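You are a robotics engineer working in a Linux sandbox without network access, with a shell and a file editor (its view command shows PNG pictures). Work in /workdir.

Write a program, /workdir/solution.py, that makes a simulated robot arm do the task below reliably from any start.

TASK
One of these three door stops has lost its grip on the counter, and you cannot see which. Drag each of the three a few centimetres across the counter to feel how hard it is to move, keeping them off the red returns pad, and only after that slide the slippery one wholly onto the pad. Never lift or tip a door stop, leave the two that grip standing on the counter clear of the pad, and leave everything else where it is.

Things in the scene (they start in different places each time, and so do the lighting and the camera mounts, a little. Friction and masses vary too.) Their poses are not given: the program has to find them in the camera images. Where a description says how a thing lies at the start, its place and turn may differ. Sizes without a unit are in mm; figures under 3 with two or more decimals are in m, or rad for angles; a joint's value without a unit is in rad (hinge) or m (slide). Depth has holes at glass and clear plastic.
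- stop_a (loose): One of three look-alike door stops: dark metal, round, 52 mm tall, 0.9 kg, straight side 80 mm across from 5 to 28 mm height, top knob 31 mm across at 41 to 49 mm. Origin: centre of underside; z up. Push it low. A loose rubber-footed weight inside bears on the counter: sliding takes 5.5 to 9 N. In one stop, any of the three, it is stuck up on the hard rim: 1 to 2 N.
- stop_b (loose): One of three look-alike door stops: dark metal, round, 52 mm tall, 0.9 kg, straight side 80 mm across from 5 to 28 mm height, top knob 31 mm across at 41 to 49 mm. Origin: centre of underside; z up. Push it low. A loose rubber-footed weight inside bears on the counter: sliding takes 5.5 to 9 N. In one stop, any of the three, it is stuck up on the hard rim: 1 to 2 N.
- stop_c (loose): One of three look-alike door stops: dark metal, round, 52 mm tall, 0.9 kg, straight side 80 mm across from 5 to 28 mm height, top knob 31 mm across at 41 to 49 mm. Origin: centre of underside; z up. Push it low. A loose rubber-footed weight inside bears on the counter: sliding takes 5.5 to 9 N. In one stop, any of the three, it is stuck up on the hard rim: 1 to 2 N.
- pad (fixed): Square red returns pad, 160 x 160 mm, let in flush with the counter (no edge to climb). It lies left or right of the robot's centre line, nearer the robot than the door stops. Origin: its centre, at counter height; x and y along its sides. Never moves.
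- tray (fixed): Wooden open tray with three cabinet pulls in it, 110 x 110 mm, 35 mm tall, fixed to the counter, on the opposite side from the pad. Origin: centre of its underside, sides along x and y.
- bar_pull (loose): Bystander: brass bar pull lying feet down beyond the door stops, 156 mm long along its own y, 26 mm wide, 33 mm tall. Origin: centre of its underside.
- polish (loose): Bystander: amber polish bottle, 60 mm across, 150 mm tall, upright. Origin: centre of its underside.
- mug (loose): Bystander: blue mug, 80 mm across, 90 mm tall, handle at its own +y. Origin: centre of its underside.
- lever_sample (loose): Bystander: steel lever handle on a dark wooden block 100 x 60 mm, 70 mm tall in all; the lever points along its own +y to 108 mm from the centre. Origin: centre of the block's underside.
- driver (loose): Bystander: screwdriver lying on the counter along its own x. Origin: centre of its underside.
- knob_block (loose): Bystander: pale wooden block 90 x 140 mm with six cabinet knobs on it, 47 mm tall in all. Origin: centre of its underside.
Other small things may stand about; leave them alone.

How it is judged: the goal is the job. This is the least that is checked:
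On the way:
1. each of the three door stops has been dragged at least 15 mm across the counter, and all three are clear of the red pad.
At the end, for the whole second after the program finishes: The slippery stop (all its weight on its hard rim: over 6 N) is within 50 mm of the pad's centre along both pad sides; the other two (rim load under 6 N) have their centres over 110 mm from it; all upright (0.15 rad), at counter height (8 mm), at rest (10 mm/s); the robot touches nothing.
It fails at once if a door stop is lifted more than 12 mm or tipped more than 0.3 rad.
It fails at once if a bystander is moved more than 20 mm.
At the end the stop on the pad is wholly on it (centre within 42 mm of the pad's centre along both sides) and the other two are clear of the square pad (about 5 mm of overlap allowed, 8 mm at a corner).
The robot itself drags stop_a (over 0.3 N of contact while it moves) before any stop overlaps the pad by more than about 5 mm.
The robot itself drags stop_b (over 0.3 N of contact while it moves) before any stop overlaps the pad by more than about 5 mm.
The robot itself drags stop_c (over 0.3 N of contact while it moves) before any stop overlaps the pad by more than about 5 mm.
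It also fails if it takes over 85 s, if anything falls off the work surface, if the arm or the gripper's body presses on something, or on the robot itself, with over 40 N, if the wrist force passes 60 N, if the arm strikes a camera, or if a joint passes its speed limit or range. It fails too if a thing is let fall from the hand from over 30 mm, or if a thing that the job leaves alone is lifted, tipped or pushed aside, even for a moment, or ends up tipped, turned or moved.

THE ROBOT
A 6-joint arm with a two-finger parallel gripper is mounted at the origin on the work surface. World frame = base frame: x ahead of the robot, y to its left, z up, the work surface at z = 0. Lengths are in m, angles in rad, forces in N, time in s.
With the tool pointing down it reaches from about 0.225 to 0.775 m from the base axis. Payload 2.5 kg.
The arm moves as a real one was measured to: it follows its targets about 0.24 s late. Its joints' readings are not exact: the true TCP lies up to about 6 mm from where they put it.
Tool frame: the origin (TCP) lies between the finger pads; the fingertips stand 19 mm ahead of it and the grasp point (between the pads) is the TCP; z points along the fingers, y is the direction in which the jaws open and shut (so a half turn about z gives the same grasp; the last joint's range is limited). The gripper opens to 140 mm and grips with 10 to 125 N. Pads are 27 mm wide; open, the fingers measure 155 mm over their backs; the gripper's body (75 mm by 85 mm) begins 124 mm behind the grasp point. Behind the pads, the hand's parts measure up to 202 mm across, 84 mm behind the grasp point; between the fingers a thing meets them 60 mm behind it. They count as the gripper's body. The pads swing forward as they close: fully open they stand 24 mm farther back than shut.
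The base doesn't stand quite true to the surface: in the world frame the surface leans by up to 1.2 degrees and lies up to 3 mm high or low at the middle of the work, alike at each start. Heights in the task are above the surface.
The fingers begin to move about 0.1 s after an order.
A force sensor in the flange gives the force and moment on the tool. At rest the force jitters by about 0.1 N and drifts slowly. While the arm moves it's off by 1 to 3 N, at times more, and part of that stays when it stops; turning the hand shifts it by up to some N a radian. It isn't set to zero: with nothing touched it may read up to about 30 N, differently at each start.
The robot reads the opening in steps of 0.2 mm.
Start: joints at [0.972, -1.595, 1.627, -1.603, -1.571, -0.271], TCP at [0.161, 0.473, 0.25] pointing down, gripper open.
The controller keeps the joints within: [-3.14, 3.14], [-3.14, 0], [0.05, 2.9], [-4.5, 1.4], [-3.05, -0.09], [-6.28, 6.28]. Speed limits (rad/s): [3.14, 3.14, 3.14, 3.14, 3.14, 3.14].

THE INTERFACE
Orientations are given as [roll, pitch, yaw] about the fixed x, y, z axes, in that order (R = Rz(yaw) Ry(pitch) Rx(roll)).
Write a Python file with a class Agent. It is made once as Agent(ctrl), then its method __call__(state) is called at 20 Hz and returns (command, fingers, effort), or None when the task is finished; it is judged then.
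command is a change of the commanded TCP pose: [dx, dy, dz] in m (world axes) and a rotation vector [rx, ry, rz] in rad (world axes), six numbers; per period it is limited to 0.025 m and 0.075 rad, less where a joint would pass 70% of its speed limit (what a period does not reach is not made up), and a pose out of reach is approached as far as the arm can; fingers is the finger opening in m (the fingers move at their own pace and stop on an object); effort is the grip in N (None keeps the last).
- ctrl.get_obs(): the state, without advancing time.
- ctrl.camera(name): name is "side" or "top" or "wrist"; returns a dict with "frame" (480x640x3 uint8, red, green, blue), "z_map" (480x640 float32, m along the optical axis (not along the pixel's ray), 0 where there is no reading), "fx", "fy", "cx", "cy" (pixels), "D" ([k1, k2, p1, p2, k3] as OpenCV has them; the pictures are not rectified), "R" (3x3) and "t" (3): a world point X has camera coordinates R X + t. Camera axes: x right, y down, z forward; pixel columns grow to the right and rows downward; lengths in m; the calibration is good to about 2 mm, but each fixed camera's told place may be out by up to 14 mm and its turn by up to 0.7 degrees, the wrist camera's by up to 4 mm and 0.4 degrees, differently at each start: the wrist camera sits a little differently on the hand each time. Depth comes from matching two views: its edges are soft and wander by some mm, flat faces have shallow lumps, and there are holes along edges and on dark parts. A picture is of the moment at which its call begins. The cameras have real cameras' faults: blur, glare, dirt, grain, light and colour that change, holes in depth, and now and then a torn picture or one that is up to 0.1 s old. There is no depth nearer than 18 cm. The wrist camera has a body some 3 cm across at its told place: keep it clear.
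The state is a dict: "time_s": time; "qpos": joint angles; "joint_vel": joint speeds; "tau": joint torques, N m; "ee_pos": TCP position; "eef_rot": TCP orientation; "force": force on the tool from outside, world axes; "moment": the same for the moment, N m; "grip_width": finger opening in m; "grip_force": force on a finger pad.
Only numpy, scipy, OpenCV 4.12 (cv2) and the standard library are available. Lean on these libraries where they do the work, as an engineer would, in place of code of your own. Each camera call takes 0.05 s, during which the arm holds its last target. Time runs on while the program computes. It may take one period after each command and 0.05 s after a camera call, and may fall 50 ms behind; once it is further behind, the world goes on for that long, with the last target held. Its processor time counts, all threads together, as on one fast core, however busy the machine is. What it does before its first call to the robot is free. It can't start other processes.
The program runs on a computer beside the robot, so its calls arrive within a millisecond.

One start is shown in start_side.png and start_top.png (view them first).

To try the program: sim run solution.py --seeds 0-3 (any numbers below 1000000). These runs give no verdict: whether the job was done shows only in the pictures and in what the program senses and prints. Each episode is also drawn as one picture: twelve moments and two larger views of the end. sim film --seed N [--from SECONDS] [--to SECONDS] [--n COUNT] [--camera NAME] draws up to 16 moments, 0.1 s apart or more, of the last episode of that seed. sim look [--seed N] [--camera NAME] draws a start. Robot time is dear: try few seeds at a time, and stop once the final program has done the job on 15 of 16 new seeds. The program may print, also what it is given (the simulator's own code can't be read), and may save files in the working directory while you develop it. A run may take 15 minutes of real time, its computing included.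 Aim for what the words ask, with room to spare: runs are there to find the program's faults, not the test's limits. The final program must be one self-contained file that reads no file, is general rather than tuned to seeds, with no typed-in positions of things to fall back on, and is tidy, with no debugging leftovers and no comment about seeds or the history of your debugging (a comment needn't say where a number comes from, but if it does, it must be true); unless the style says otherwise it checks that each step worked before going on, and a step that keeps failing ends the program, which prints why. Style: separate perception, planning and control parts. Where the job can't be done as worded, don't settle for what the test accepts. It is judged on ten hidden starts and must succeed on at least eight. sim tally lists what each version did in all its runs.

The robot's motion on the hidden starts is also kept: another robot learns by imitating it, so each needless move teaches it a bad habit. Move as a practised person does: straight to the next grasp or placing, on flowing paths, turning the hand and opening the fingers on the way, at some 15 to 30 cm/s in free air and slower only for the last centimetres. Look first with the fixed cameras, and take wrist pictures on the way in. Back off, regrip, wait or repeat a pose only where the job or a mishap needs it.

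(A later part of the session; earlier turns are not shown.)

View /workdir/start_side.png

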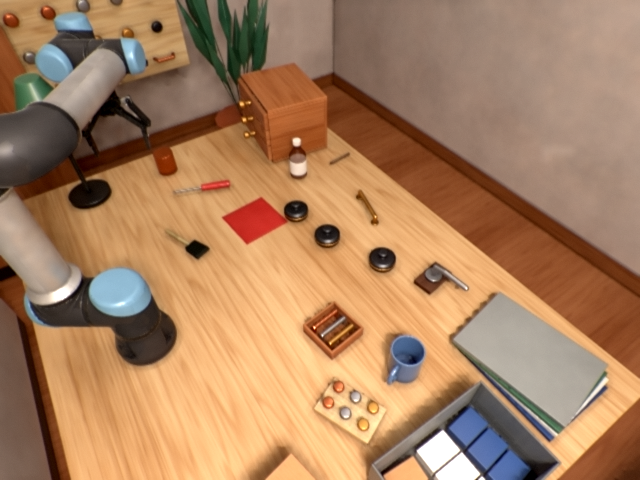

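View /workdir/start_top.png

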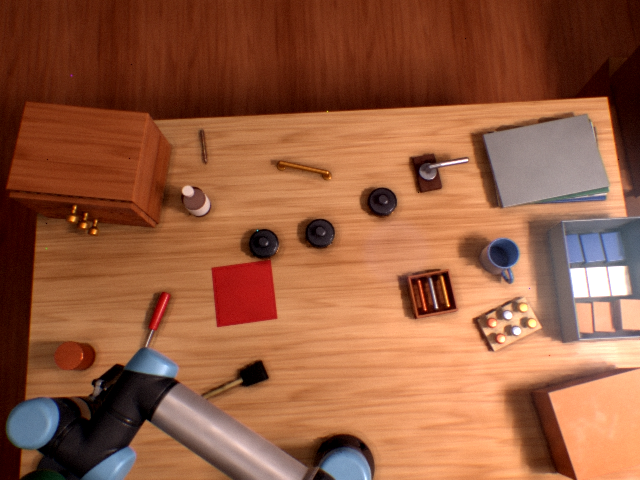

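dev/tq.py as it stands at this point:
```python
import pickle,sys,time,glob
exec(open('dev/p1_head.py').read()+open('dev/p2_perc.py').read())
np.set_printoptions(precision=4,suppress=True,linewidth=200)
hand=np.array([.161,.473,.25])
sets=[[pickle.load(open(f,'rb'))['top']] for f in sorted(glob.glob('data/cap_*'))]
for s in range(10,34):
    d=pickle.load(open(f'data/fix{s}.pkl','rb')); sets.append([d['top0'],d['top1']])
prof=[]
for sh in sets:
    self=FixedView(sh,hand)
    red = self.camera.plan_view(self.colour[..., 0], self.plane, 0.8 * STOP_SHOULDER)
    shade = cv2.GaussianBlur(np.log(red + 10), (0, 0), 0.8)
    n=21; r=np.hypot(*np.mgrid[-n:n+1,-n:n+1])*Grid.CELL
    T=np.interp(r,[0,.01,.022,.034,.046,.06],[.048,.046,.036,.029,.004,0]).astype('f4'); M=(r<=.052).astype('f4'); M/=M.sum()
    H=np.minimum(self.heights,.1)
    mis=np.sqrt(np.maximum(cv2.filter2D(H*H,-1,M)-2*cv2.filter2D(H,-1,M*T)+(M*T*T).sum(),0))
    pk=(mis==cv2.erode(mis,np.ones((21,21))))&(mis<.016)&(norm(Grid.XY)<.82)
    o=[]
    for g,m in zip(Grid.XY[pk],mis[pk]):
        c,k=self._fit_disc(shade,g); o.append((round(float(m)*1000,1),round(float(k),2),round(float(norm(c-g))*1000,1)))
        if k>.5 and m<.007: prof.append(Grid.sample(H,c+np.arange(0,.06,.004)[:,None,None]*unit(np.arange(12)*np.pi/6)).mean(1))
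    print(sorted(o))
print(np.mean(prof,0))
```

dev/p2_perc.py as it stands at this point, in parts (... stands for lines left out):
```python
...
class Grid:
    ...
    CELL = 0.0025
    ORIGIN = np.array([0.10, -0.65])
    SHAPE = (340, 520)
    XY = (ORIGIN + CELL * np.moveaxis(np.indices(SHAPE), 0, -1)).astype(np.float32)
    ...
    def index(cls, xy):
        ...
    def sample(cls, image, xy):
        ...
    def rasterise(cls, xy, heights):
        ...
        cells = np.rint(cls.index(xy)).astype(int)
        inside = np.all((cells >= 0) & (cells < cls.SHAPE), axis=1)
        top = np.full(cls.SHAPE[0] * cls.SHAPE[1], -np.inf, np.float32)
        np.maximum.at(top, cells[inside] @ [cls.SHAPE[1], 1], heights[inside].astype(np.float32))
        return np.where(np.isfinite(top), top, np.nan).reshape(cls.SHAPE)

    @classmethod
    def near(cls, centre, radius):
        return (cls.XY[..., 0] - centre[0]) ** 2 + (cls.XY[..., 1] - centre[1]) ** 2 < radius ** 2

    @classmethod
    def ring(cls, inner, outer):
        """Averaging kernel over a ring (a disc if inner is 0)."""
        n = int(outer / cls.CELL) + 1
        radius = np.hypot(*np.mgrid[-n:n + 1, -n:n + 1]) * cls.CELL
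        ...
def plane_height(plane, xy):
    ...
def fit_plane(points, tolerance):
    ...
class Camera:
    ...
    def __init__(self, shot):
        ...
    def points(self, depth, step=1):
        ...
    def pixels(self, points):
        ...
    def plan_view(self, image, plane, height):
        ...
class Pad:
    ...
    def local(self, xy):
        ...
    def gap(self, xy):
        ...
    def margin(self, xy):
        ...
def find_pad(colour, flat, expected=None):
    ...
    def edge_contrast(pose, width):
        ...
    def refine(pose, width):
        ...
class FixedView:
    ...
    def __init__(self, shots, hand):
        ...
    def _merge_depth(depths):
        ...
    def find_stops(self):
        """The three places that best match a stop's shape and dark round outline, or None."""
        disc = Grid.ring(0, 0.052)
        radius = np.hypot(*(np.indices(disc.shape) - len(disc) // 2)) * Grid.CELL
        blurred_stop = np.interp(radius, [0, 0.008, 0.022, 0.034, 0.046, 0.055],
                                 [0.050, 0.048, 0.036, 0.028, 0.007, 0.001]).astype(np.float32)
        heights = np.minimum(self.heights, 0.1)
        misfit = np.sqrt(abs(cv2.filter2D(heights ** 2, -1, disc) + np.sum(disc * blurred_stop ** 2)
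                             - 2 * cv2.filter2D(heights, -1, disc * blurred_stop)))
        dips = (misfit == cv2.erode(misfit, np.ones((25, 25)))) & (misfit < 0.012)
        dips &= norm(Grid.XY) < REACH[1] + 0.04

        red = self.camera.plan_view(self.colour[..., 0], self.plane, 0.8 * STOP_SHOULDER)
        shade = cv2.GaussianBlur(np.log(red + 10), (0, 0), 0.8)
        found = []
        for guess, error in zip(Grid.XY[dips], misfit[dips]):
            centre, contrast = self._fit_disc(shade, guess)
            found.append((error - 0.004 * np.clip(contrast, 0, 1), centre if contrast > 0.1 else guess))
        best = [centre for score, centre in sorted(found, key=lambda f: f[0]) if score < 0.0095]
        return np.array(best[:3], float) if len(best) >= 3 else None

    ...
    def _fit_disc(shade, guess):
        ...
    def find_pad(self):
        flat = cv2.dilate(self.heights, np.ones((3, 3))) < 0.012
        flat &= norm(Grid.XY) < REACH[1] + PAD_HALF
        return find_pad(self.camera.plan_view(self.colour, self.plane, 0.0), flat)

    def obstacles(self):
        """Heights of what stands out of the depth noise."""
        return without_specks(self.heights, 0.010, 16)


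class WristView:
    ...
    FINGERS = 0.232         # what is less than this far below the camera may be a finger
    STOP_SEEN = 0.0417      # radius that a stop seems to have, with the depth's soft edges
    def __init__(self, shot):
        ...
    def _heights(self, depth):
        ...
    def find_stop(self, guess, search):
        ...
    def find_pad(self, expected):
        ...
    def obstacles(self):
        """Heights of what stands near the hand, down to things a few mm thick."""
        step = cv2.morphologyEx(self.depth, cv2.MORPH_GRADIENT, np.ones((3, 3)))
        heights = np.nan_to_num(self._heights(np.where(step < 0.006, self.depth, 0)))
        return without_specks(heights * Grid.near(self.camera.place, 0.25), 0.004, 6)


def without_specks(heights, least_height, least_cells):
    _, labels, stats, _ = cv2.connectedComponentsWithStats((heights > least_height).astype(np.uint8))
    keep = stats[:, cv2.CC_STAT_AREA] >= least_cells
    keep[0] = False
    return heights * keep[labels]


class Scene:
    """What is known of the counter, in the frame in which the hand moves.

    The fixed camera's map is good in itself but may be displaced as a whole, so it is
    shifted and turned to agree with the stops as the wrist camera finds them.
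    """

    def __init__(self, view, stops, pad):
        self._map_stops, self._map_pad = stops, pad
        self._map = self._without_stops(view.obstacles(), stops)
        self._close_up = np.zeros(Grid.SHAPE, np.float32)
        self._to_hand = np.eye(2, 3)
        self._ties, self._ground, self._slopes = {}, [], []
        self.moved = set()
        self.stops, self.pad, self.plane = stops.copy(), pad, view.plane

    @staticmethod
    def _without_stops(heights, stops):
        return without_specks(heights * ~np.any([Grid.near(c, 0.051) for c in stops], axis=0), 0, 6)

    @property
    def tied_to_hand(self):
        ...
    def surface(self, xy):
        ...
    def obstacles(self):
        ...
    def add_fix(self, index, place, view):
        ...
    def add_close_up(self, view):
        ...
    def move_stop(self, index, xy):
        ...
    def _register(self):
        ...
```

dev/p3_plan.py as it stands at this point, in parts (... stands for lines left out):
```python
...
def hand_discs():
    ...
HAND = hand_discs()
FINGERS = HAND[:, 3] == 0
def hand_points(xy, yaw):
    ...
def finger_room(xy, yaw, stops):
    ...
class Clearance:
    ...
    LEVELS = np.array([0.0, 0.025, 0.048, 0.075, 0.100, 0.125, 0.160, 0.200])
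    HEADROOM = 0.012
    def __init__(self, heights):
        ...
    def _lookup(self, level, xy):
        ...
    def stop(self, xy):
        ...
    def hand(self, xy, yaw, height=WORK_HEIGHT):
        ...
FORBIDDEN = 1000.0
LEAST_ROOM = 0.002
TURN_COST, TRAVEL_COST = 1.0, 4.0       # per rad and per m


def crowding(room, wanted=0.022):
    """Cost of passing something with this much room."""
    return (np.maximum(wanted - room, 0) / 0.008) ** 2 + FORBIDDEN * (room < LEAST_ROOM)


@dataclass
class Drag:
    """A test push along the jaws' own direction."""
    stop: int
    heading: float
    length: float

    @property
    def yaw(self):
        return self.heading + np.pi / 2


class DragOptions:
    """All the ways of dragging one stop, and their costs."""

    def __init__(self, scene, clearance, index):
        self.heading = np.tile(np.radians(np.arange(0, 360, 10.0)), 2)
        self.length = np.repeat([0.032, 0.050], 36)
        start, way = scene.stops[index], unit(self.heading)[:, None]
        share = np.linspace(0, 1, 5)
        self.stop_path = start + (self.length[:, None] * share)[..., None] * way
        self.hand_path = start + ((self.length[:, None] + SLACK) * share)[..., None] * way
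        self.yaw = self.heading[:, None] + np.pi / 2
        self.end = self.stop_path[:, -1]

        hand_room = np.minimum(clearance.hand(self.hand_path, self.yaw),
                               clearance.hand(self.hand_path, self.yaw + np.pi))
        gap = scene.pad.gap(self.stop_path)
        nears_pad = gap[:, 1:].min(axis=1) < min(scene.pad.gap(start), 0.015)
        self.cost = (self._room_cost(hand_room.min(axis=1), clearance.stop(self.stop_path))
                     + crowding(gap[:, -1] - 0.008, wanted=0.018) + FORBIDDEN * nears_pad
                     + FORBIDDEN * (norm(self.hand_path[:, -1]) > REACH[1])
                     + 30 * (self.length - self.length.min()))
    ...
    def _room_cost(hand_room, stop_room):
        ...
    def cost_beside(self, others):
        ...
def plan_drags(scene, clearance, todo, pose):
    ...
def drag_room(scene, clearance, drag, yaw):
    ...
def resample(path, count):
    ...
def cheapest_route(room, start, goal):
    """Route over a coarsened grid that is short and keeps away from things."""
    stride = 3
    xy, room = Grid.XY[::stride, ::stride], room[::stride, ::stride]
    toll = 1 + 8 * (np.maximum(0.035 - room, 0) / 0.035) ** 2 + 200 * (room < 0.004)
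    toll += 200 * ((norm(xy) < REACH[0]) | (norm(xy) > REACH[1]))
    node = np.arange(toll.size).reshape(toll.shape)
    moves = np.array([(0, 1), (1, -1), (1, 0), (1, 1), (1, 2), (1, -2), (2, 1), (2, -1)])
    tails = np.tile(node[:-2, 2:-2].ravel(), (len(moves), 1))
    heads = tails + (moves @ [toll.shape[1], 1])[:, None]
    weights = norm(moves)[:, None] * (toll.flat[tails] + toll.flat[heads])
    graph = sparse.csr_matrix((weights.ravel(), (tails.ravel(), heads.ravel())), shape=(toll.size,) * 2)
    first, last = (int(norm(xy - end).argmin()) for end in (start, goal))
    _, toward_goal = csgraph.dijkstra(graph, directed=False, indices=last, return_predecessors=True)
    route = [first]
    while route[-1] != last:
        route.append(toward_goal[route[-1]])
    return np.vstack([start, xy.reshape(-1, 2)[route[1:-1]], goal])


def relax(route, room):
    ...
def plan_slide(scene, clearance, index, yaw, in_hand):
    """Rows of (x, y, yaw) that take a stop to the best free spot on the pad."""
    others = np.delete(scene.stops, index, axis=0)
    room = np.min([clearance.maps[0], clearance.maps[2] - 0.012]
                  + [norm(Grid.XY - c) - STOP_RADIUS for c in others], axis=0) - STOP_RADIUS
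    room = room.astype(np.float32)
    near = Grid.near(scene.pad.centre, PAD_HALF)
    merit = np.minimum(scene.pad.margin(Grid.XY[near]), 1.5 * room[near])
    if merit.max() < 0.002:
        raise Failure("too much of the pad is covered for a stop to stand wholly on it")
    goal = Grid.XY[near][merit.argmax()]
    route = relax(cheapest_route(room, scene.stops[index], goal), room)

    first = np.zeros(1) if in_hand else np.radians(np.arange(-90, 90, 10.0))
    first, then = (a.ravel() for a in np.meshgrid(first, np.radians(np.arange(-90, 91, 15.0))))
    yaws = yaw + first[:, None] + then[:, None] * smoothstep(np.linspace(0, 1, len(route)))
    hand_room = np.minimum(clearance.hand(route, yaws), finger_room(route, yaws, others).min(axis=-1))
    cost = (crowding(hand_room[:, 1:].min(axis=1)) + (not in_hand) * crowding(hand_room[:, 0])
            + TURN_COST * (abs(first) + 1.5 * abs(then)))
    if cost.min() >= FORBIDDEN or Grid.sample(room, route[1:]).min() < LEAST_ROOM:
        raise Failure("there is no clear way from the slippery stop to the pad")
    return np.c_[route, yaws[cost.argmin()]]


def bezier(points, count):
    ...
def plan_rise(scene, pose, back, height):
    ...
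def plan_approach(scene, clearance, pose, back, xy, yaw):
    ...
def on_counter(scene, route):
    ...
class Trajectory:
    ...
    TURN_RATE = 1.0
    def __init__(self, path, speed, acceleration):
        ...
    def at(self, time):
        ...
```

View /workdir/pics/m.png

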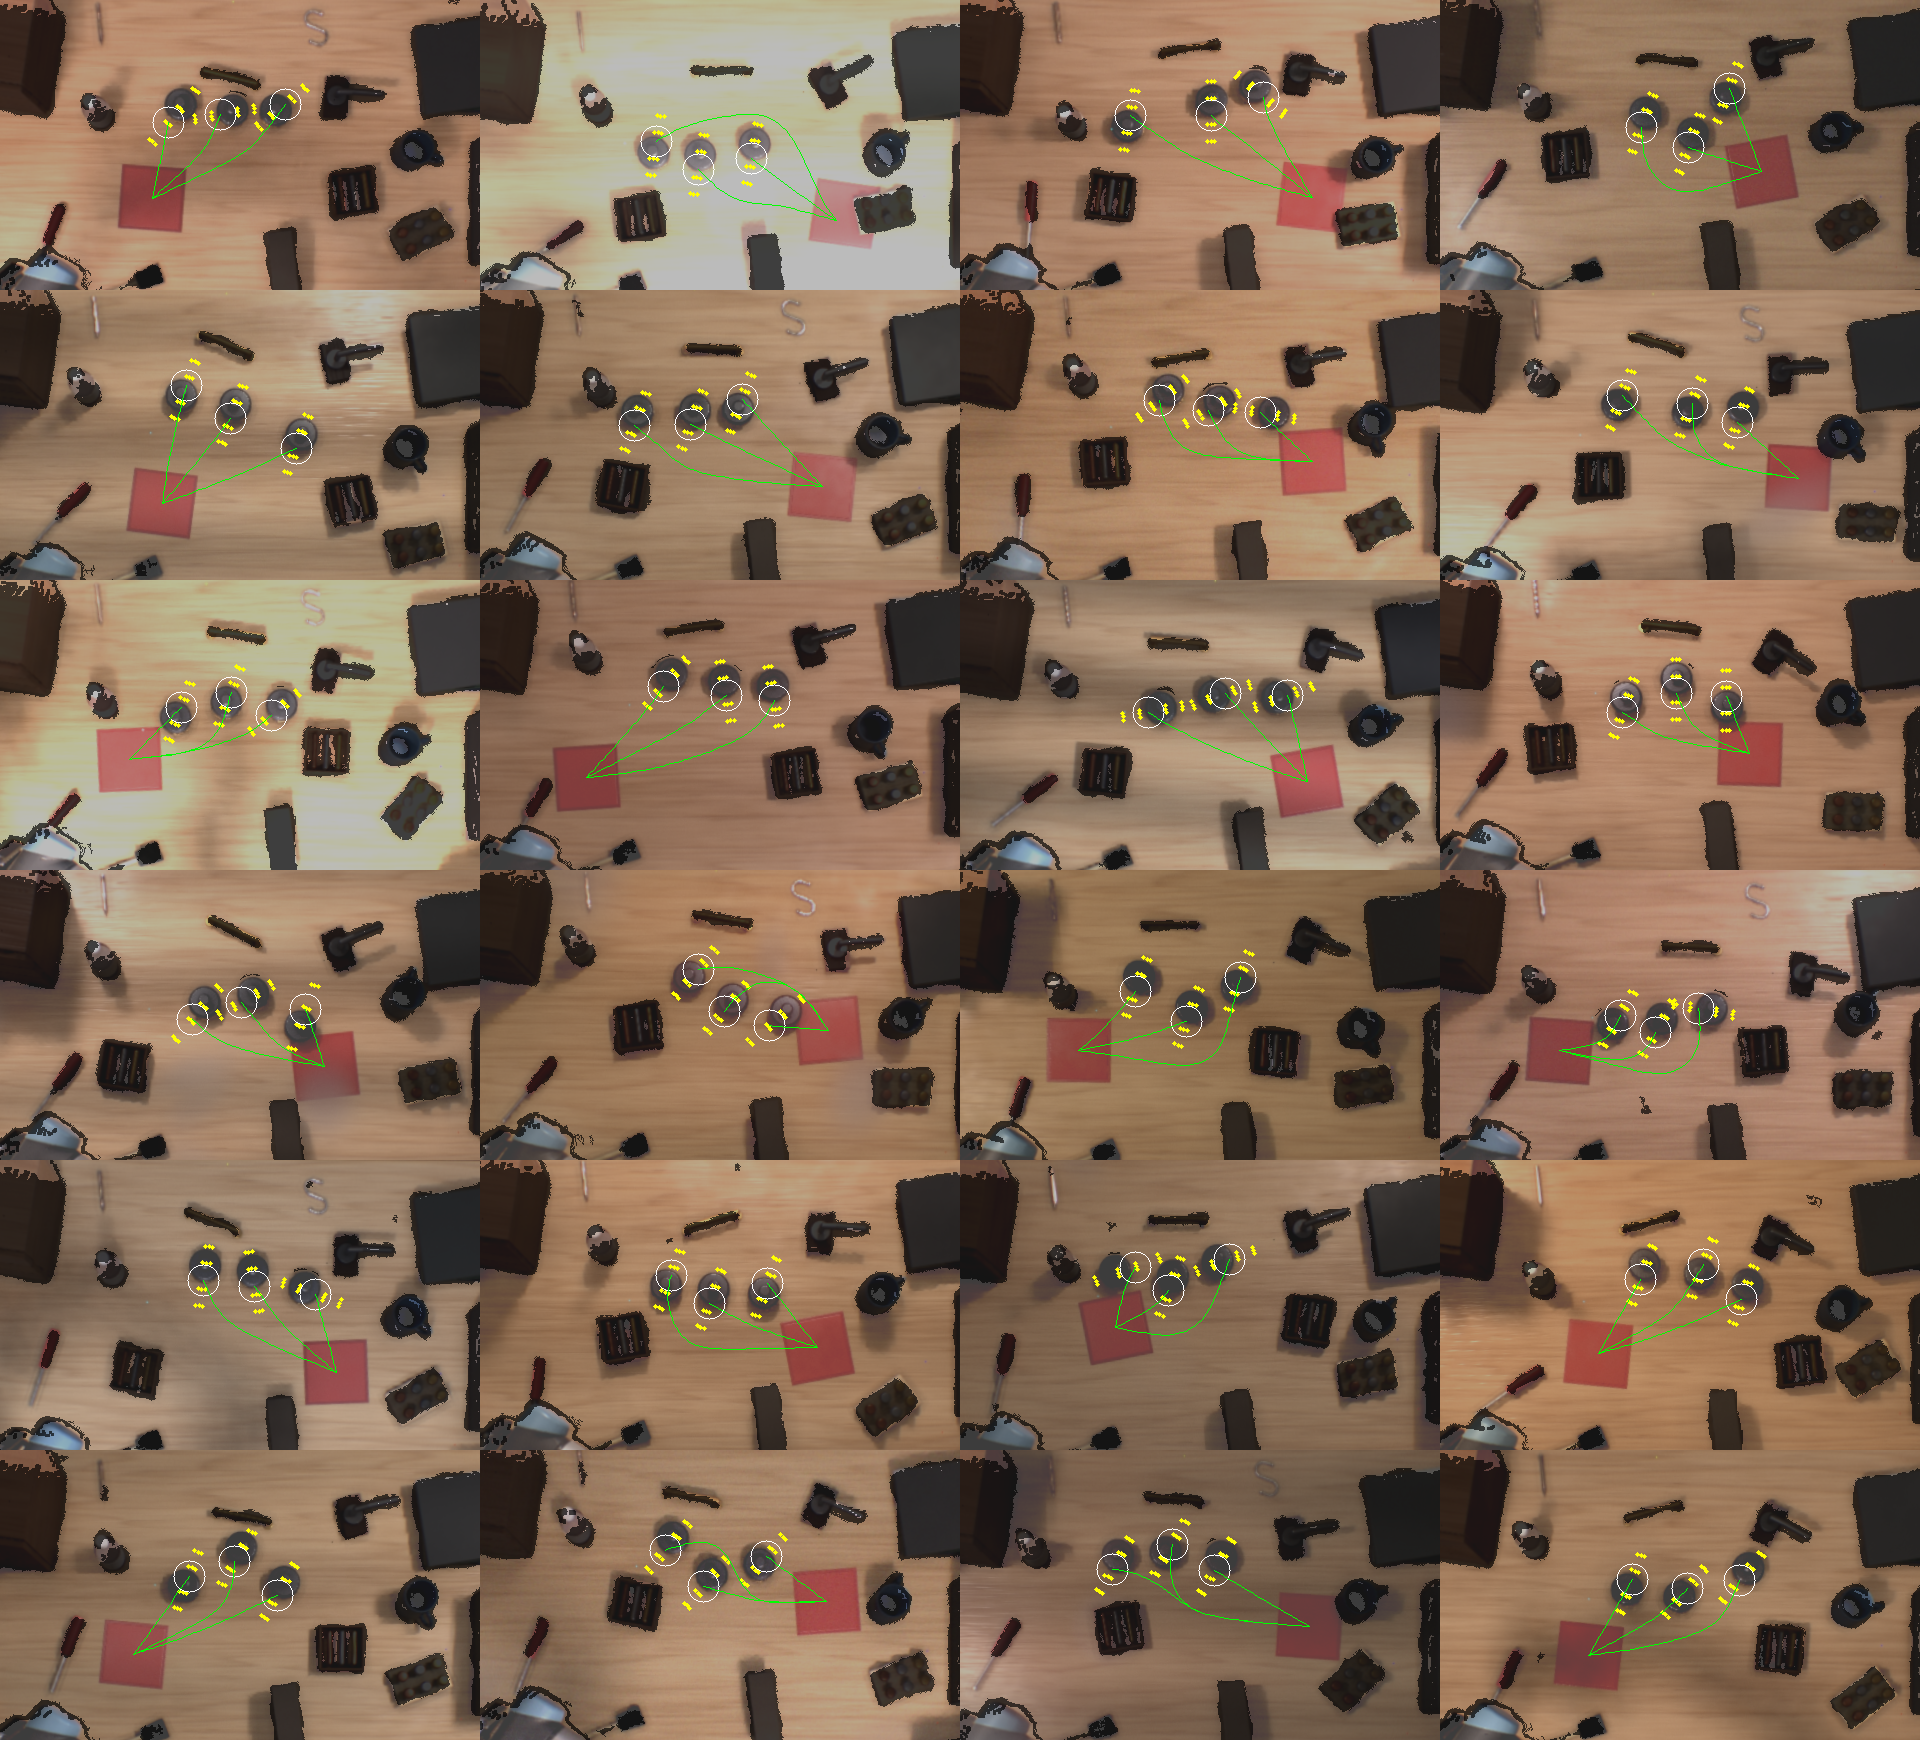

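```bash
cd /workdir; python3 - <<'E'
p='dev/p2_perc.py'; s=open(p).read()
a=s.index('def without_specks'); b=s.index('class Scene')
s=s[:a]+'''def blobs(heights, least, marker):
    """Keep the patches higher than `least` that hold several marker cells."""
    count, labels = cv2.connectedComponents((heights > least).astype(np.uint8))
    keep = np.bincount(labels[marker], minlength=count) >= 6
    keep[0] = False
    return heights * keep[labels]


'''+s[b:]
s=s.replace('without_specks(self.heights, 0.010, 16)','blobs(self.heights, 0.010, self.heights > 0.013)')
s=s.replace('''        return without_specks(heights * Grid.near(self.camera.place, 0.25), 0.004, 6)''','''        heights *= Grid.near(self.camera.place, 0.25)
        return blobs(heights, 0.003, heights > 0.004)''')
s=s.replace('''    def _without_stops(heights, stops):
        return without_specks(heights * ~np.any([Grid.near(c, 0.051) for c in stops], axis=0), 0, 6)
''','''    def _without_stops(heights, stops):
        """Cut out the stops and the shreds that their blurred edges leave."""
        distance = np.min([Grid.distance(centre) for centre in stops], axis=0)
        return blobs(heights * (distance > 0.051), 0, distance > 0.064)
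''')
s=s.replace('''    def near(cls, centre, radius):
        return (cls.XY[..., 0] - centre[0]) ** 2 + (cls.XY[..., 1] - centre[1]) ** 2 < radius ** 2
''','''    def distance(cls, point):
        """Map of the distance to a point."""
        x, y = cls.XY[:, :1, 0] - float(point[0]), cls.XY[:1, :, 1] - float(point[1])
        return np.sqrt(x * x + y * y)
''')
s=s.replace('Grid.near(self.camera.place, 0.25)','Grid.distance(self.camera.place) < 0.25')
s=s.replace('norm(Grid.XY) <','Grid.distance((0, 0)) <')
s=s.replace('''class Scene:''','''@dataclass
class Sighting:
    place: np.ndarray       # centre of a stop's underside
    speed: float            # of the hand when the picture was taken
    view: WristView


def agreed_place(sightings, expected):
    """Where the sightings put a stop, and those that agree on it; None until that is sure.

    A picture may be late or torn, which misleads the more the faster the hand moves. It
    counts if the hand was at rest, or if another one or the expected place bears it out.
    """
    places = np.array([s.place for s in sightings])
    weights = np.array([1 / (0.05 + s.speed) ** 2 for s in sightings])
    agree = norm(places[:, None] - places) < 0.0035
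    sure = (agree.sum(axis=1) > 1) | np.array([s.speed < 0.015 for s in sightings])
    if expected is not None:
        sure |= norm(places - expected) < 0.004
    if not sure.any():
        return None
    group = agree[np.argmax(sure * (agree @ weights))]
    return (np.average(places[group], axis=0, weights=weights[group]),
            list(itertools.compress(sightings, group)))


class Scene:''')
open(p,'w').write(s)
p='dev/p3_plan.py'; s=open(p).read()
s=s.replace('[norm(Grid.XY - c) - STOP_RADIUS','[Grid.distance(c) - STOP_RADIUS').replace('Grid.near(scene.pad.centre, PAD_HALF)','Grid.distance(scene.pad.centre) < PAD_HALF')
s=s.replace('toll = 1 + 8 * (np.maximum(0.035 - room, 0) / 0.035) ** 2 + 200 * (room < 0.004)','toll = 1 + 25 * np.clip(1 - room / 0.035, 0, 1) ** 3 + 200 * (room < 0.004)')
open(p,'w').write(s)
E
cat > dev/p4_ctrl.py <<'E'
# --------------------------------------------------------------------- control

FREE_SPEED, DRAG_SPEED, SLIDE_SPEED = 0.24, 0.055, 0.14
GRIP = 15.0                 # N
HOLD_DOWN = 4.0             # N with which a pinched stop is kept on the counter
LEVER = 0.30                # wrist moment per N of push at the fingertips, as measured


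class Arm:
    """Turns poses into commands and keeps the recent states. Its moves are generators."""

    def __init__(self, ctrl):
        self.ctrl = ctrl
        self.states = []
        self.target = None
        self.opening = OPEN

    def update(self, state):
        self.states.append(state)
        if self.target is None:
            self.target = np.r_[state["ee_pos"], state["eef_rot"][2]]

    @property
    def state(self):
        return self.states[-1]

    @property
    def time(self):
        return self.state["time_s"]

    @property
    def position(self):
        return np.asarray(self.state["ee_pos"])

    @property
    def speed(self):
        earlier = self.states[-2]
        return norm(self.position - earlier["ee_pos"]) / max(self.time - earlier["time_s"], PERIOD)

    def recent(self, key, count, skip=0):
        """Median of the last readings, leaving out the `skip` newest."""
        return np.median([s[key] for s in self.states[-count - skip:][:count]], axis=0)

    def picture(self, camera):
        shot = self.ctrl.camera(camera)
        self.update(self.ctrl.get_obs())
        return shot

    def step(self, pose=None):
        """One period toward a pose."""
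        change = np.zeros(4) if pose is None else pose - self.target
        change /= max(1, norm(change[:3]) / 0.0245, abs(change[3]) / 0.074)
        self.target = self.target + change
        yield np.r_[change[:3], 0, 0, change[3]], self.opening, GRIP

    def run(self, trajectory):
        motion = Motion(self, trajectory)
        while not motion.done:
            yield from self.step(motion.next_pose())

    def settle(self, tolerance=0.002):
        """Let the arm catch up with its target."""
        for _ in range(30):
            if norm(self.position - self.target[:3]) < tolerance:
                return
            yield from self.step()
        raise Failure("the arm does not reach its target")

    def move_fingers(self, opening, speed):
        for self.opening in np.linspace(self.opening, opening,
                                        2 + int(abs(opening - self.opening) / (speed * PERIOD)))[1:]:
            yield from self.step()


class Motion:
    """Plays a trajectory by the clock, so that taking a picture does not slow the arm."""

    def __init__(self, arm, trajectory):
        self.arm, self.trajectory = arm, trajectory
        self.clock, self.last = 0.0, arm.time - PERIOD

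    @property
    def done(self):
        return self.clock >= self.trajectory.duration

    def next_pose(self):
        self.clock += np.clip(self.arm.time - self.last, PERIOD, 2 * PERIOD)
        self.last = self.arm.time
        return self.trajectory.at(self.clock)


class Mishap(Failure):
    """A step did not work but may be tried again from above."""


class Agent:
    ATTEMPTS = 3

    def __init__(self, ctrl):
        self.arm = Arm(ctrl)
        self.scene = self.clearance = None
        self.ease_back = np.zeros(2)        # how to get the finger off the stop it last pushed
        self.job = self.do_job()

    def __call__(self, state):
        self.arm.update(state)
        try:
            return next(self.job)
        except StopIteration:
            return None

    # ---- the job

    def do_job(self):
        try:
            self.survey()
            slippery, in_hand = yield from self.find_slippery()
            yield from self.deliver(slippery, in_hand)
        except Failure as failure:
            print(f"Stopped: {failure}.")
            if self.scene is not None:
                yield from self.withdraw()

    def survey(self):
        """Map the counter with the top camera; the side camera stands in if that fails."""
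        for camera in ("top", "top", "side"):
            view = FixedView([self.arm.picture(camera) for _ in range(4)], self.arm.position)
            stops, pad = view.find_stops(), view.find_pad()
            if stops is not None and pad is not None:
                self.scene = Scene(view, stops, pad)
                self.clearance = Clearance(self.scene.obstacles())
                return
        raise Failure("cannot find " + ("the three door stops" if stops is None else "the pad"))

    def find_slippery(self):
        """Drag every stop. Returns the easiest one and whether the hand is still around it."""
        forces, todo = {}, list(range(len(self.scene.stops)))
        for _ in range(2):
            last = yield from self.drag_each(todo, forces)
            easiest, second = sorted(forces, key=forces.get)[:2]
            if forces[easiest] < 0.75 * forces[second]:
                return easiest, easiest == last
            todo = [easiest, second]
        raise Failure("no stop slides clearly more easily than the others")

    def drag_each(self, todo, forces):
        """Enter each stop's sliding force in forces. Returns the stop dragged last."""
        todo, plan, mishaps = list(todo), [], 0
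        while todo:
            if not plan:
                plan = plan_drags(self.scene, self.clearance, todo, self.arm.target)
            drag = plan.pop(0)
            yaw = self.arm.target[3] + jaw_turn(drag.yaw - self.arm.target[3])
            try:
                yield from self.straddle(drag.stop, yaw,
                                         lambda: drag_room(self.scene, self.clearance, drag, yaw))
                forces[drag.stop] = yield from self.push(drag)
                todo.remove(drag.stop)
            except Mishap as mishap:
                mishaps += 1
                yield from self.recover(mishap, mishaps)
                plan = []
        return drag.stop

    def deliver(self, index, in_hand):
        """Slide a stop onto the pad and see that it stands wholly on it."""
        for attempt in itertools.count(1):
            try:
                route = plan_slide(self.scene, self.clearance, index, self.arm.target[3], in_hand)
                if not in_hand:
                    yaw = route[0, 2]
                    yield from self.straddle(index, yaw,
                                             lambda: self.clearance.hand(self.scene.stops[index], yaw))
                    route = plan_slide(self.scene, self.clearance, index, yaw, True)
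                yield from self.slide(index, route)
                yield from self.withdraw()
                margin = yield from self.inspect(index)
                print(f"Done: the slippery stop stands {1000 * margin:.0f} mm inside the pad's edge.")
                return
            except Mishap as mishap:
                in_hand = False
                yield from self.recover(mishap, attempt)

    def recover(self, mishap, count):
        if count >= self.ATTEMPTS:
            raise mishap
        print(f"Trying again: {mishap}.")
        yield from self.withdraw()

    # ---- its steps

    def free_speed(self, poses):
        """Full speed in the air, slower for the last centimetres down."""
        to_go = norm(poses[:, :3] - poses[-1, :3])
        return np.minimum(FREE_SPEED, 0.06 + 1.5 * to_go)

    def sight(self, index, search):
        """Take a wrist picture and find a stop in it."""
        speed = self.arm.speed
        view = WristView(self.arm.picture("wrist"))
        place = view.find_stop(self.scene.stops[index], search)
        return None if place is None else Sighting(place, speed, view)

    def straddle(self, index, yaw, room):
        """Bring the open fingers down around a stop, steering by wrist pictures on the way.

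        room() gives the clearance of what is to follow; it is checked on the way down.
        """
        arm, scene = self.arm, self.scene
        aim = np.r_[scene.stops[index], scene.surface(scene.stops[index])]
        path = plan_approach(scene, self.clearance, arm.target, self.ease_back, aim[:2], yaw)
        self.ease_back = np.zeros(2)
        motion = Motion(arm, Trajectory(path, self.free_speed, 0.7))
        expected, search, sight_range = (aim, 0.02, 0.07) if scene.tied_to_hand else (None, 0.04, 0.13)
        sightings, agreed, place, shift = [], None, aim, np.zeros(3)
        last_picture, waiting, committed = -np.inf, 0, False

        while not motion.done:
            ahead = motion.trajectory.at(motion.clock + 2 * PERIOD)
            at_gate = norm(ahead[:2] - aim[:2]) < 0.001 and ahead[2] - aim[2] < 0.055
            if committed:
                self.watch_for_knock()
            elif at_gate and agreed and norm((place - aim - shift)[:2]) < 0.004:
                committed = True
                closest = agreed[1][-1].view
                scene.add_fix(index, place, closest)
                scene.add_close_up(closest)
                self.clearance = Clearance(scene.obstacles())
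                if room() < LEAST_ROOM:
                    raise Mishap("something stands too close to the stop")
            elif (norm(arm.position[:2] - place[:2]) < sight_range and arm.time - last_picture > 0.14
                  and arm.position[2] - place[2] > 0.055):
                last_picture = arm.time
                sighting = self.sight(index, 0.04 if waiting else search)
                if sighting:
                    sightings.append(sighting)
                    agreed = agreed_place(sightings, expected)
                    place = agreed[0] if agreed else sighting.place if expected is None else aim

            shift += 0.4 * (place - aim - shift)
            if at_gate and not committed:
                waiting += 1
                if waiting > 20:
                    raise Mishap("the wrist camera does not find the stop")
                pose = motion.trajectory.at(motion.clock)
            else:
                pose = motion.next_pose()
            yield from arm.step(pose + np.r_[shift, 0])

    def watch_for_knock(self):
        arm = self.arm
        if (arm.state["force"][2] - arm.recent("force", 5, skip=3)[2] > 8
                or arm.state["grip_force"] > 2):
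            raise Mishap("a finger touched something on the way down")

    def push(self, drag):
        """Push the straddled stop with one finger. Returns the force that keeps it sliding."""
        arm, scene = self.arm, self.scene
        way, across = unit(drag.heading), unit(drag.heading + np.pi / 2)
        path = np.linspace(arm.target, arm.target, 2)
        path[1, :2] += (drag.length + SLACK) * way
        path[1, 2] += scene.surface(path[1, :2]) - scene.surface(path[0, :2])
        motion = Motion(arm, Trajectory(path, lambda poses: DRAG_SPEED, 0.3))
        zero = arm.recent("moment", 5)[:2] @ across
        self.ease_back = -0.005 * way

        touching = []       # rows of: travel, force
        end = arm.time + motion.trajectory.duration + 0.6
        while arm.time < end and (path[1, :2] - arm.position[:2]) @ way > 0.003:
            yield from arm.step(motion.next_pose())
            force = (arm.state["moment"][:2] @ across - zero) / LEVER
            if arm.state["grip_force"] > 0.1 or force > 0.6:
                touching.append((arm.position[:2] @ way, force))
            if force > 18:
                scene.move_stop(drag.stop, arm.position[:2] - SLACK * way)
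                raise Mishap("the stop is blocked")
        if touching:
            scene.move_stop(drag.stop, arm.position[:2] - SLACK * way)
        travel, force = np.reshape(touching, (-1, 2)).T
        if len(travel) < 6 or np.ptp(travel) < 0.018:
            raise Mishap("the finger did not move the stop far enough")
        force = np.median(force[travel > travel[0] + 0.006])
        print(f"Stop {drag.stop + 1} slid {1000 * np.ptp(travel):.0f} mm under {force:.1f} N.")
        return force

    def slide(self, index, route):
        """Pinch the straddled stop and slide it along the route, never off the counter."""
        arm, scene = self.arm, self.scene
        yield from arm.move_fingers(2 * STOP_RADIUS + 0.010, 0.05)
        zero = arm.recent("force", 4)[2]
        yield from arm.move_fingers(2 * STOP_RADIUS - 0.006, 0.05)
        for _ in range(8):
            if self.holding():
                break
            yield from arm.step()
        else:
            raise Mishap("the fingers did not close on the stop")
        self.ease_back = np.zeros(2)

        path = on_counter(scene, route)
        path[:, :2] += np.outer(np.linspace(1, 0, len(path)) ** 3, arm.target[:2] - path[0, :2])
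        path[:, 2] += arm.target[2] - path[0, 2]
        motion = Motion(arm, Trajectory(path, lambda poses: SLIDE_SPEED, 0.3))
        side_zero, lift = arm.recent("force", 3)[:2], 0.0
        end = arm.time + motion.trajectory.duration + 0.6
        while arm.time < end and norm(arm.position[:2] - path[-1, :2]) > 0.003:
            pressing = arm.state["force"][2] - zero
            lift += 0.00016 * PERIOD * np.clip(pressing - HOLD_DOWN, -10, 20)
            yield from arm.step(motion.next_pose() + [0, 0, lift, 0])
            scene.move_stop(index, arm.position[:2])
            if not self.holding():
                raise Mishap("the stop slipped from the fingers")
            if norm(arm.recent("force", 2)[:2] - side_zero) > 16:
                raise Mishap("the stop met something on its way")

    def holding(self):
        state = self.arm.state
        return state["grip_force"] > 5 and abs(state["grip_width"] - 2 * STOP_RADIUS) < 0.005

    def withdraw(self):
        """Stop, let go and rise to where the wrist camera sees the stop."""
        arm = self.arm
        if norm(arm.position - arm.target[:3]) > 0.005:
            yield from arm.step(np.r_[arm.position, arm.target[3]])
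        yield from arm.move_fingers(OPEN, 0.12)
        if arm.target[2] - self.scene.surface(arm.target[:2]) < DROP_HEIGHT:
            path = plan_rise(self.scene, arm.target, self.ease_back, DROP_HEIGHT + 0.02)
            self.ease_back = np.zeros(2)
            yield from arm.run(Trajectory(path, lambda poses: FREE_SPEED, 0.7))
        yield from arm.settle(0.006)

    def inspect(self, index):
        """How far inside the pad's edge the stop stands, by the wrist camera."""
        for _ in range(4):
            sighting = self.sight(index, 0.03)
            if sighting:
                self.scene.move_stop(index, sighting.place[:2])
                pad = sighting.view.find_pad(self.scene.pad) or self.scene.pad
                margin = pad.margin(sighting.place[:2])
                if margin > 0:
                    return margin
            yield from self.arm.step()
        if not sighting:
            raise Failure("the stop was slid to the pad, but the wrist camera cannot confirm it")
        self.scene.pad = pad
        raise Mishap("the stop is not wholly on the pad")
E
cat > dev/logwrap.py <<'E'


# ---- dev logging
import pickle, time as _t
_A=Agent
class Agent(_A):
    def __init__(s,c):
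        super().__init__(c); s.L=[]; s.S=[]; s.tag=''; s.pics=[]; s.ev=[]
        op=s.arm.picture
        def pic(n):
            sh=op(n); s.pics.append((n,s.arm.time,sh)); return sh
        s.arm.picture=pic
    def __call__(s,st):
        r=super().__call__(st)
        s.L.append((dict(st),s.arm.target.copy(),s.tag,s.arm.opening))
        if r is None:
            k=int(_t.time()*1000)%10**9; print('LOG',k)
            sc=s.scene
            pickle.dump(dict(L=s.L,S=s.S,ev=s.ev,pics=s.pics,obs=sc and sc.obstacles(),close=sc and sc._close_up,stops=sc and sc.stops,pad=sc and (sc.pad.centre,sc.pad.yaw),map=sc and (sc._map_stops,sc._map_pad.gap(sc._map_stops)),plane=sc and sc.plane),open('/workdir/data/run_%d.pkl'%k,'wb'))
        return r
    def sight(s,i,search):
        t=s.arm.time; p=s.arm.position.copy(); v=(p-s.arm.states[-2]['ee_pos'])/max(t-s.arm.states[-2]['time_s'],.05)
        r=super().sight(i,search); s.S.append((t,i,s.tag,p,v,r and r.place,r and getattr(r.view,'debug',None))); return r
def _tag(n):
    def f(s,*a):
        s.tag=n+str(len(s.ev)); s.ev.append((n,s.arm.time,[x.__dict__ if isinstance(x,Drag) else x for x in a if not callable(x)]))
        return (yield from getattr(_A,n)(s,*a))
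    setattr(Agent,n,f)
for _n in('straddle','push','slide','withdraw','inspect'): _tag(_n)
E
cat > dev/go.sh <<'E'
cd /workdir
cat dev/p1_head.py dev/p2_perc.py dev/p3_plan.py dev/p4_ctrl.py > solution.py
cat solution.py dev/logwrap.py > dev/logged.py
sim run dev/logged.py --seeds $1 | tee data/last.log
python3 - <<'F'
import re,os
for b in open('data/last.log').read().split('seed ')[1:]:
    m=re.search(r'LOG (\d+)',b)
    if m: os.rename('data/run_%s.pkl'%m[1],'data/seed%s.pkl'%b.split(':')[0])
F
E
OMP_NUM_THREADS=1 python3 dev/tplan.py && bash dev/go.sh 10
```

```text
10 [0.83 0.03 0.14] 0.08 0: turn -21 room 31/55 top 250 2: turn -9 room 18/20 top 107 1: turn 0 room 32/39 top 105 | 45 39 m39 t0,0 | 29 42 m39 t0,0 | 31 41 m39 t0,0
11 [0.75 0.03 0.14] 0.12 2: turn 8 room 32/63 top 250 1: turn 0 room 68/60 top 114 0: turn 0 room 114/74 top 113 | 13 23 m21 t0,0 | 13 18 m21 t50,0 | 13 11 m21 t30,0
12 [0.77 0.02 0.14] 0.06 0: turn -1 room 49/123 top 250 1: turn 0 room 74/36 top 113 2: turn 0 room 37/35 top 111 | 28 23 m39 t39,0 | 28 23 m39 t30,0 | 28 32 m39 t0,0
13 [0.67 0.03 0.15] 0.06 1: turn -1 room 72/75 top 250 2: turn 0 room 115/21 top 130 0: turn 0 room 21/50 top 128 | 35 26 m40 t0,0 | 29 17 m40 t69,0 | 48 68 m40 t0,0
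14 [0.69 0.03 0.12] 0.05 0: turn -1 room 48/82 top 250 1: turn 0 room 61/79 top 121 2: turn 0 room 66/128 top 122 | 48 58 m39 t0,0 | 58 68 m39 t0,0 | 56 45 m39 t0,0
15 [0.64 0.03 0.16] 0.07 0: turn -1 room 12/78 top 250 1: turn 0 room 79/46 top 117 2: turn 0 room 41/47 top 116 | 11 13 m39 t-80,-14 | 34 20 m39 t30,0 | 63 51 m39 t0,0
16 [0.74 0.03 0.14] 0.09 0: turn -21 room 18/61 top 250 2: turn 40 room 58/83 top 118 1: turn 0 room 25/80 top 119 | 29 22 m40 t40,0 | 28 24 m40 t0,0 | 30 20 m40 t20,0
17 [0.67 0.02 0.11] 0.05 1: turn -1 room 51/117 top 250 0: turn 0 room 59/70 top 108 2: turn 0 room 36/73 top 107 | 29 22 m40 t50,0 | 30 21 m40 t50,0 | 44 27 m40 t0,14
18 [0.67 0.02 0.14] 0.05 1: turn -1 room 92/51 top 250 0: turn 0 room 62/51 top 118 2: turn 0 room 33/78 top 116 | 29 20 m39 t-10,0 | 51 42 m39 t0,0 | 32 21 m39 t0,-14
19 [0.67 0.03 0.14] 0.06 1: turn -1 room 44/73 top 250 0: turn 0 room 79/63 top 109 2: turn 0 room 36/63 top 108 | 30 25 m39 t0,0 | 48 57 m39 t0,0 | 29 23 m39 t0,0
20 [0.75 0.03 0.15] 0.1 2: turn -1 room 52/59 top 250 0: turn 0 room 43/59 top 127 1: turn 0 room 58/97 top 128 | 29 20 m39 t30,0 | 69 77 m39 t0,0 | 31 20 m39 t30,0
21 [0.57 0.03 0.13] 0.08 0: turn 8 room 40/81 top 250 2: turn 0 room 62/59 top 126 1: turn 0 room 94/59 top 128 | 56 47 m39 t0,0 | 30 10 m39 t0,0 | 29 22 m39 t30,0
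22 [0.76 0.02 0.13] 0.05 1: turn -1 room 51/84 top 250 2: turn 0 room 24/51 top 124 0: turn 0 room 88/59 top 125 | 39 20 m39 t0,0 | 58 48 m39 t0,0 | 28 23 m39 t39,0
23 [0.47 0.03 0.12] 0.04 2: turn -31 room 94/53 top 250 0: turn 9 room 100/57 top 114 1: turn 0 room 38/63 top 114 | 28 19 m39 t-50,0 | 29 19 m39 t0,-59 | 40 57 m39 t0,0
24 [0.43 0.02 0.1 ] 0.04 0: turn -1 room 61/96 top 250 1: turn 0 room 121/40 top 109 2: turn 0 room 65/56 top 107 | 42 27 m39 t0,0 | 33 19 m39 t0,0 | 20 21 m39 t0,-45
25 [0.55 0.02 0.14] 0.08 2: turn -1 room 108/55 top 250 0: turn 0 room 76/54 top 98 1: turn 0 room 43/54 top 97 | 29 22 m39 t-29,0 | 29 20 m39 t0,-29 | 41 55 m39 t0,0
26 [0.6  0.03 0.14] 0.05 1: turn -1 room 46/61 top 250 0: turn 0 room 41/61 top 114 2: turn 0 room 40/81 top 113 | 29 21 m40 t30,0 | 32 20 m40 t30,0 | 67 57 m40 t0,0
27 [0.78 0.03 0.15] 0.06 1: turn 8 room 38/66 top 250 0: turn 0 room 98/64 top 119 2: turn 0 room 81/69 top 120 | 32 20 m39 t30,0 | 23 21 m39 t50,0 | 64 71 m39 t0,0
28 [0.8  0.03 0.16] 0.03 0: turn -1 room 38/85 top 250 2: turn 0 room 78/39 top 120 1: turn 0 room 38/52 top 119 | 45 45 m39 t0,0 | 29 20 m39 t0,-29 | 48 44 m39 t0,0
29 [0.65 0.03 0.13] 0.06 2: turn -1 room 38/82 top 250 1: turn 0 room 85/68 top 100 0: turn 0 room 25/65 top 100 | 40 31 m39 t0,0 | 30 26 m39 t0,0 | 82 64 m39 t0,0
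30 [0.61 0.02 0.12] 0.04 1: turn -1 room 92/55 top 250 0: turn -9 room 18/31 top 109 2: turn 0 room 84/81 top 110 | 28 32 m39 t0,0 | 39 35 m39 t0,0 | 42 38 m39 t0,0
31 [0.81 0.02 0.13] 0.08 0: turn -21 room 22/79 top 250 2: turn 0 room 53/31 top 126 1: turn 0 room 61/51 top 124 | 7 15 m39 t80,0 | 61 65 m39 t0,0 | 31 24 m39 t-20,0
32 [0.64 0.02 0.13] 0.11 2: turn -11 room 28/45 top 250 0: turn 0 room 32/54 top 124 1: turn 0 room 71/70 top 122 | 29 23 m39 t50,0 | 36 16 m39 t0,0 | 21 20 m39 t69,0
33 [0.7  0.02 0.11] 0.05 1: turn -1 room 79/76 top 250 0: turn -20 room 135/56 top 125 2: turn 0 room 19/39 top 123 | 31 41 m39 t0,0 | 60 68 m39 t0,0 | 29 32 m39 t0,0
seed 10: ran (19.26 s, 0.41 s of it while the program computed)
  peaks (forces smoothed over 0.04 s; joint_speed as a share of its limit): {'wrist_N': 11.38, 'joint_speed': 0.16}
  printed:
    Stop 1 slid 29 mm under 6.3 N.
    Stop 3 slid 29 mm under 3.6 N.
    Stop 2 slid 27 mm under 10.9 N.
    Done: the slippery stop stands 37 mm inside the pad's edge.
    LOG 220224033
seed 10 drawn, picture: /workdir/pics/film_29_10.png
1 run
```

```bash
cd /workdir; cat > dev/an.py <<'E'
import pickle,sys,numpy as np,cv2
np.set_printoptions(precision=1,suppress=True,linewidth=200)
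verbose='-v' in sys.argv
for s in [a for a in sys.argv[1:] if a!='-v']:
    d=pickle.load(open(f'data/seed{s}.pkl','rb')); L=d['L']; print('== seed',s,'start gaps',d['map'][1]*1000,' '.join('%s %.1f'%e[:2] for e in d['ev']))
    if verbose:
        last={}
        for t,i,tag,p,v,pl,dbg in d['S']:
            if pl is not None: last[tag]=pl
        for t,i,tag,p,v,pl,dbg in d['S']:
            print('  %.2f'%t,tag,'rel',(p-last.get(tag,0))*1000,'v',v*1000,None if pl is None else (pl-last[tag])*1000,dbg and '%.2f %.2f'%dbg)
    for k,(n,t,a) in enumerate(d['ev']):
        idx=[j for j,l in enumerate(L) if l[2]==n+str(k)]
        if not idx: continue
        g=lambda key,ii:np.array([L[j][0][key] for j in ii])
        pre=range(idx[0]-4,idx[0]+1)
        if n=='push':
            h=a[0]['heading']; u=np.array([np.cos(h),np.sin(h),0]); c=np.array([-u[1],u[0],0])
            gf=g('grip_force',idx); on=[j for j,f in zip(idx,gf) if f>.1]
            if len(on)<4: print('  push no pad contact'); continue
            F=g('force',on[2:])-np.median(g('force',pre),0); M=g('moment',on[2:])-np.median(g('moment',pre),0)
            print('  push head %d free %.1f  F %.1f Fz %.1f  M/.3 %.1f side %.2f  2*pad %.1f (%.1f..%.1f) Mz/F %.0fmm'%(np.degrees(h),1000*(L[on[0]][0]['ee_pos']-L[idx[0]][1][:3])@u,-np.median(F@u),np.median(F[:,2]),np.median(M@c)/.3,np.median(M@u)/.3,2*np.median(g('grip_force',on[2:])),2*g('grip_force',on[2:]).min(),2*g('grip_force',on[2:]).max(),1000*np.median(M[:,2])/np.median(F@u)))
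        if n=='slide':
            F=g('force',idx); F=F-np.median(F[:5],0)
            print('  slide Fz',F[::3,2]); print('   Fxy',np.linalg.norm(F[::3,:2],axis=1), 'w %.1f'%(L[idx[-1]][0]['grip_width']*1000))
E
python3 dev/an.py -v 10
```

View /workdir/pics/film_29_10.png

```text
== seed 10 start gaps [113.5 222.6 142.3] straddle 0.2 push 4.2 straddle 5.3 push 7.3 straddle 8.4 push 10.3 straddle 11.5 slide 13.4 withdraw 16.7 inspect 17.9
  2.90 straddle0 rel [-99.5  71.7 186.8] v [ 187.5 -124.8  -82.2] [1.7 1.1 0.4] 1.68 0.31
  3.05 straddle0 rel [-73.6  54.2 173.6] v [ 157.5 -107.9  -84.6] [1.1 0.2 0.3] 1.63 0.27
  3.20 straddle0 rel [-49.   37.1 161.1] v [ 153.2 -108.3  -82.7] [0.8 0.6 0.2] 1.62 0.20
  3.35 straddle0 rel [-26.9  21.4 143.5] v [ 131.2  -95.1 -124.4] [0.7 0.4 0.1] 1.68 0.20
  3.50 straddle0 rel [-11.    9.9 120.4] v [  85.9  -63.6 -153.6] [0. 0. 0.] 1.65 0.22
  6.40 straddle2 rel [ -7.1  65.9 114.9] v [  19.8 -218.    14.8] [0.3 0.  0.1] 1.04 0.29
  6.55 straddle2 rel [ -4.6  36.7 111.4] v [  14.9 -172.8  -37.7] [0. 0. 0.] 1.41 0.23
  9.45 straddle4 rel [-11.3  62.4 113.8] v [  35.3 -209.1   25.5] [-0.   0.2  0.2] 1.14 0.26
  9.60 straddle4 rel [ -6.6  34.2 110.8] v [  27.1 -166.8  -38.6] [0. 0. 0.] 1.44 0.24
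  12.60 straddle6 rel [ 22.  -63.4 115. ] v [-59.2 213.3   5.2] [-0.1  0.1 -0.1] 1.60 0.26
  12.75 straddle6 rel [ 14.  -35.2 110.7] v [-47.8 165.9 -41. ] [0. 0. 0.] 1.63 0.24
  17.85 inspect9 rel [-1.6 -0.5 95.3] v [-2.2 -0.5 41.9] [0. 0. 0.] 1.66 0.21
  push head 140 free 9.3  F 6.0 Fz -0.1  M/.3 6.3 side 0.58  2*pad 6.0 (4.6..6.2) Mz/F 3mm
  push head 130 free 9.3  F 3.5 Fz 0.2  M/.3 3.6 side -0.08  2*pad 3.6 (3.5..3.7) Mz/F -3mm
  push head 310 free 11.6  F 9.7 Fz 6.2  M/.3 10.9 side -0.06  2*pad 9.3 (9.3..9.7) Mz/F -0mm
  slide Fz [ 0.1  0.  -0.1  0.4  5.2  3.5  2.7  2.5  2.3  0.6  2.4  2.7  3.7  4.2  4.8  6.3  5.8  7.   6.6  6.   6.9  6.4]
   Fxy [0.2 0.1 1.1 0.6 2.8 4.7 4.7 5.7 5.3 5.2 4.8 6.2 4.5 6.4 6.9 7.2 7.7 7.6 7.7 6.6 6.5 7.3] w 79.1
```

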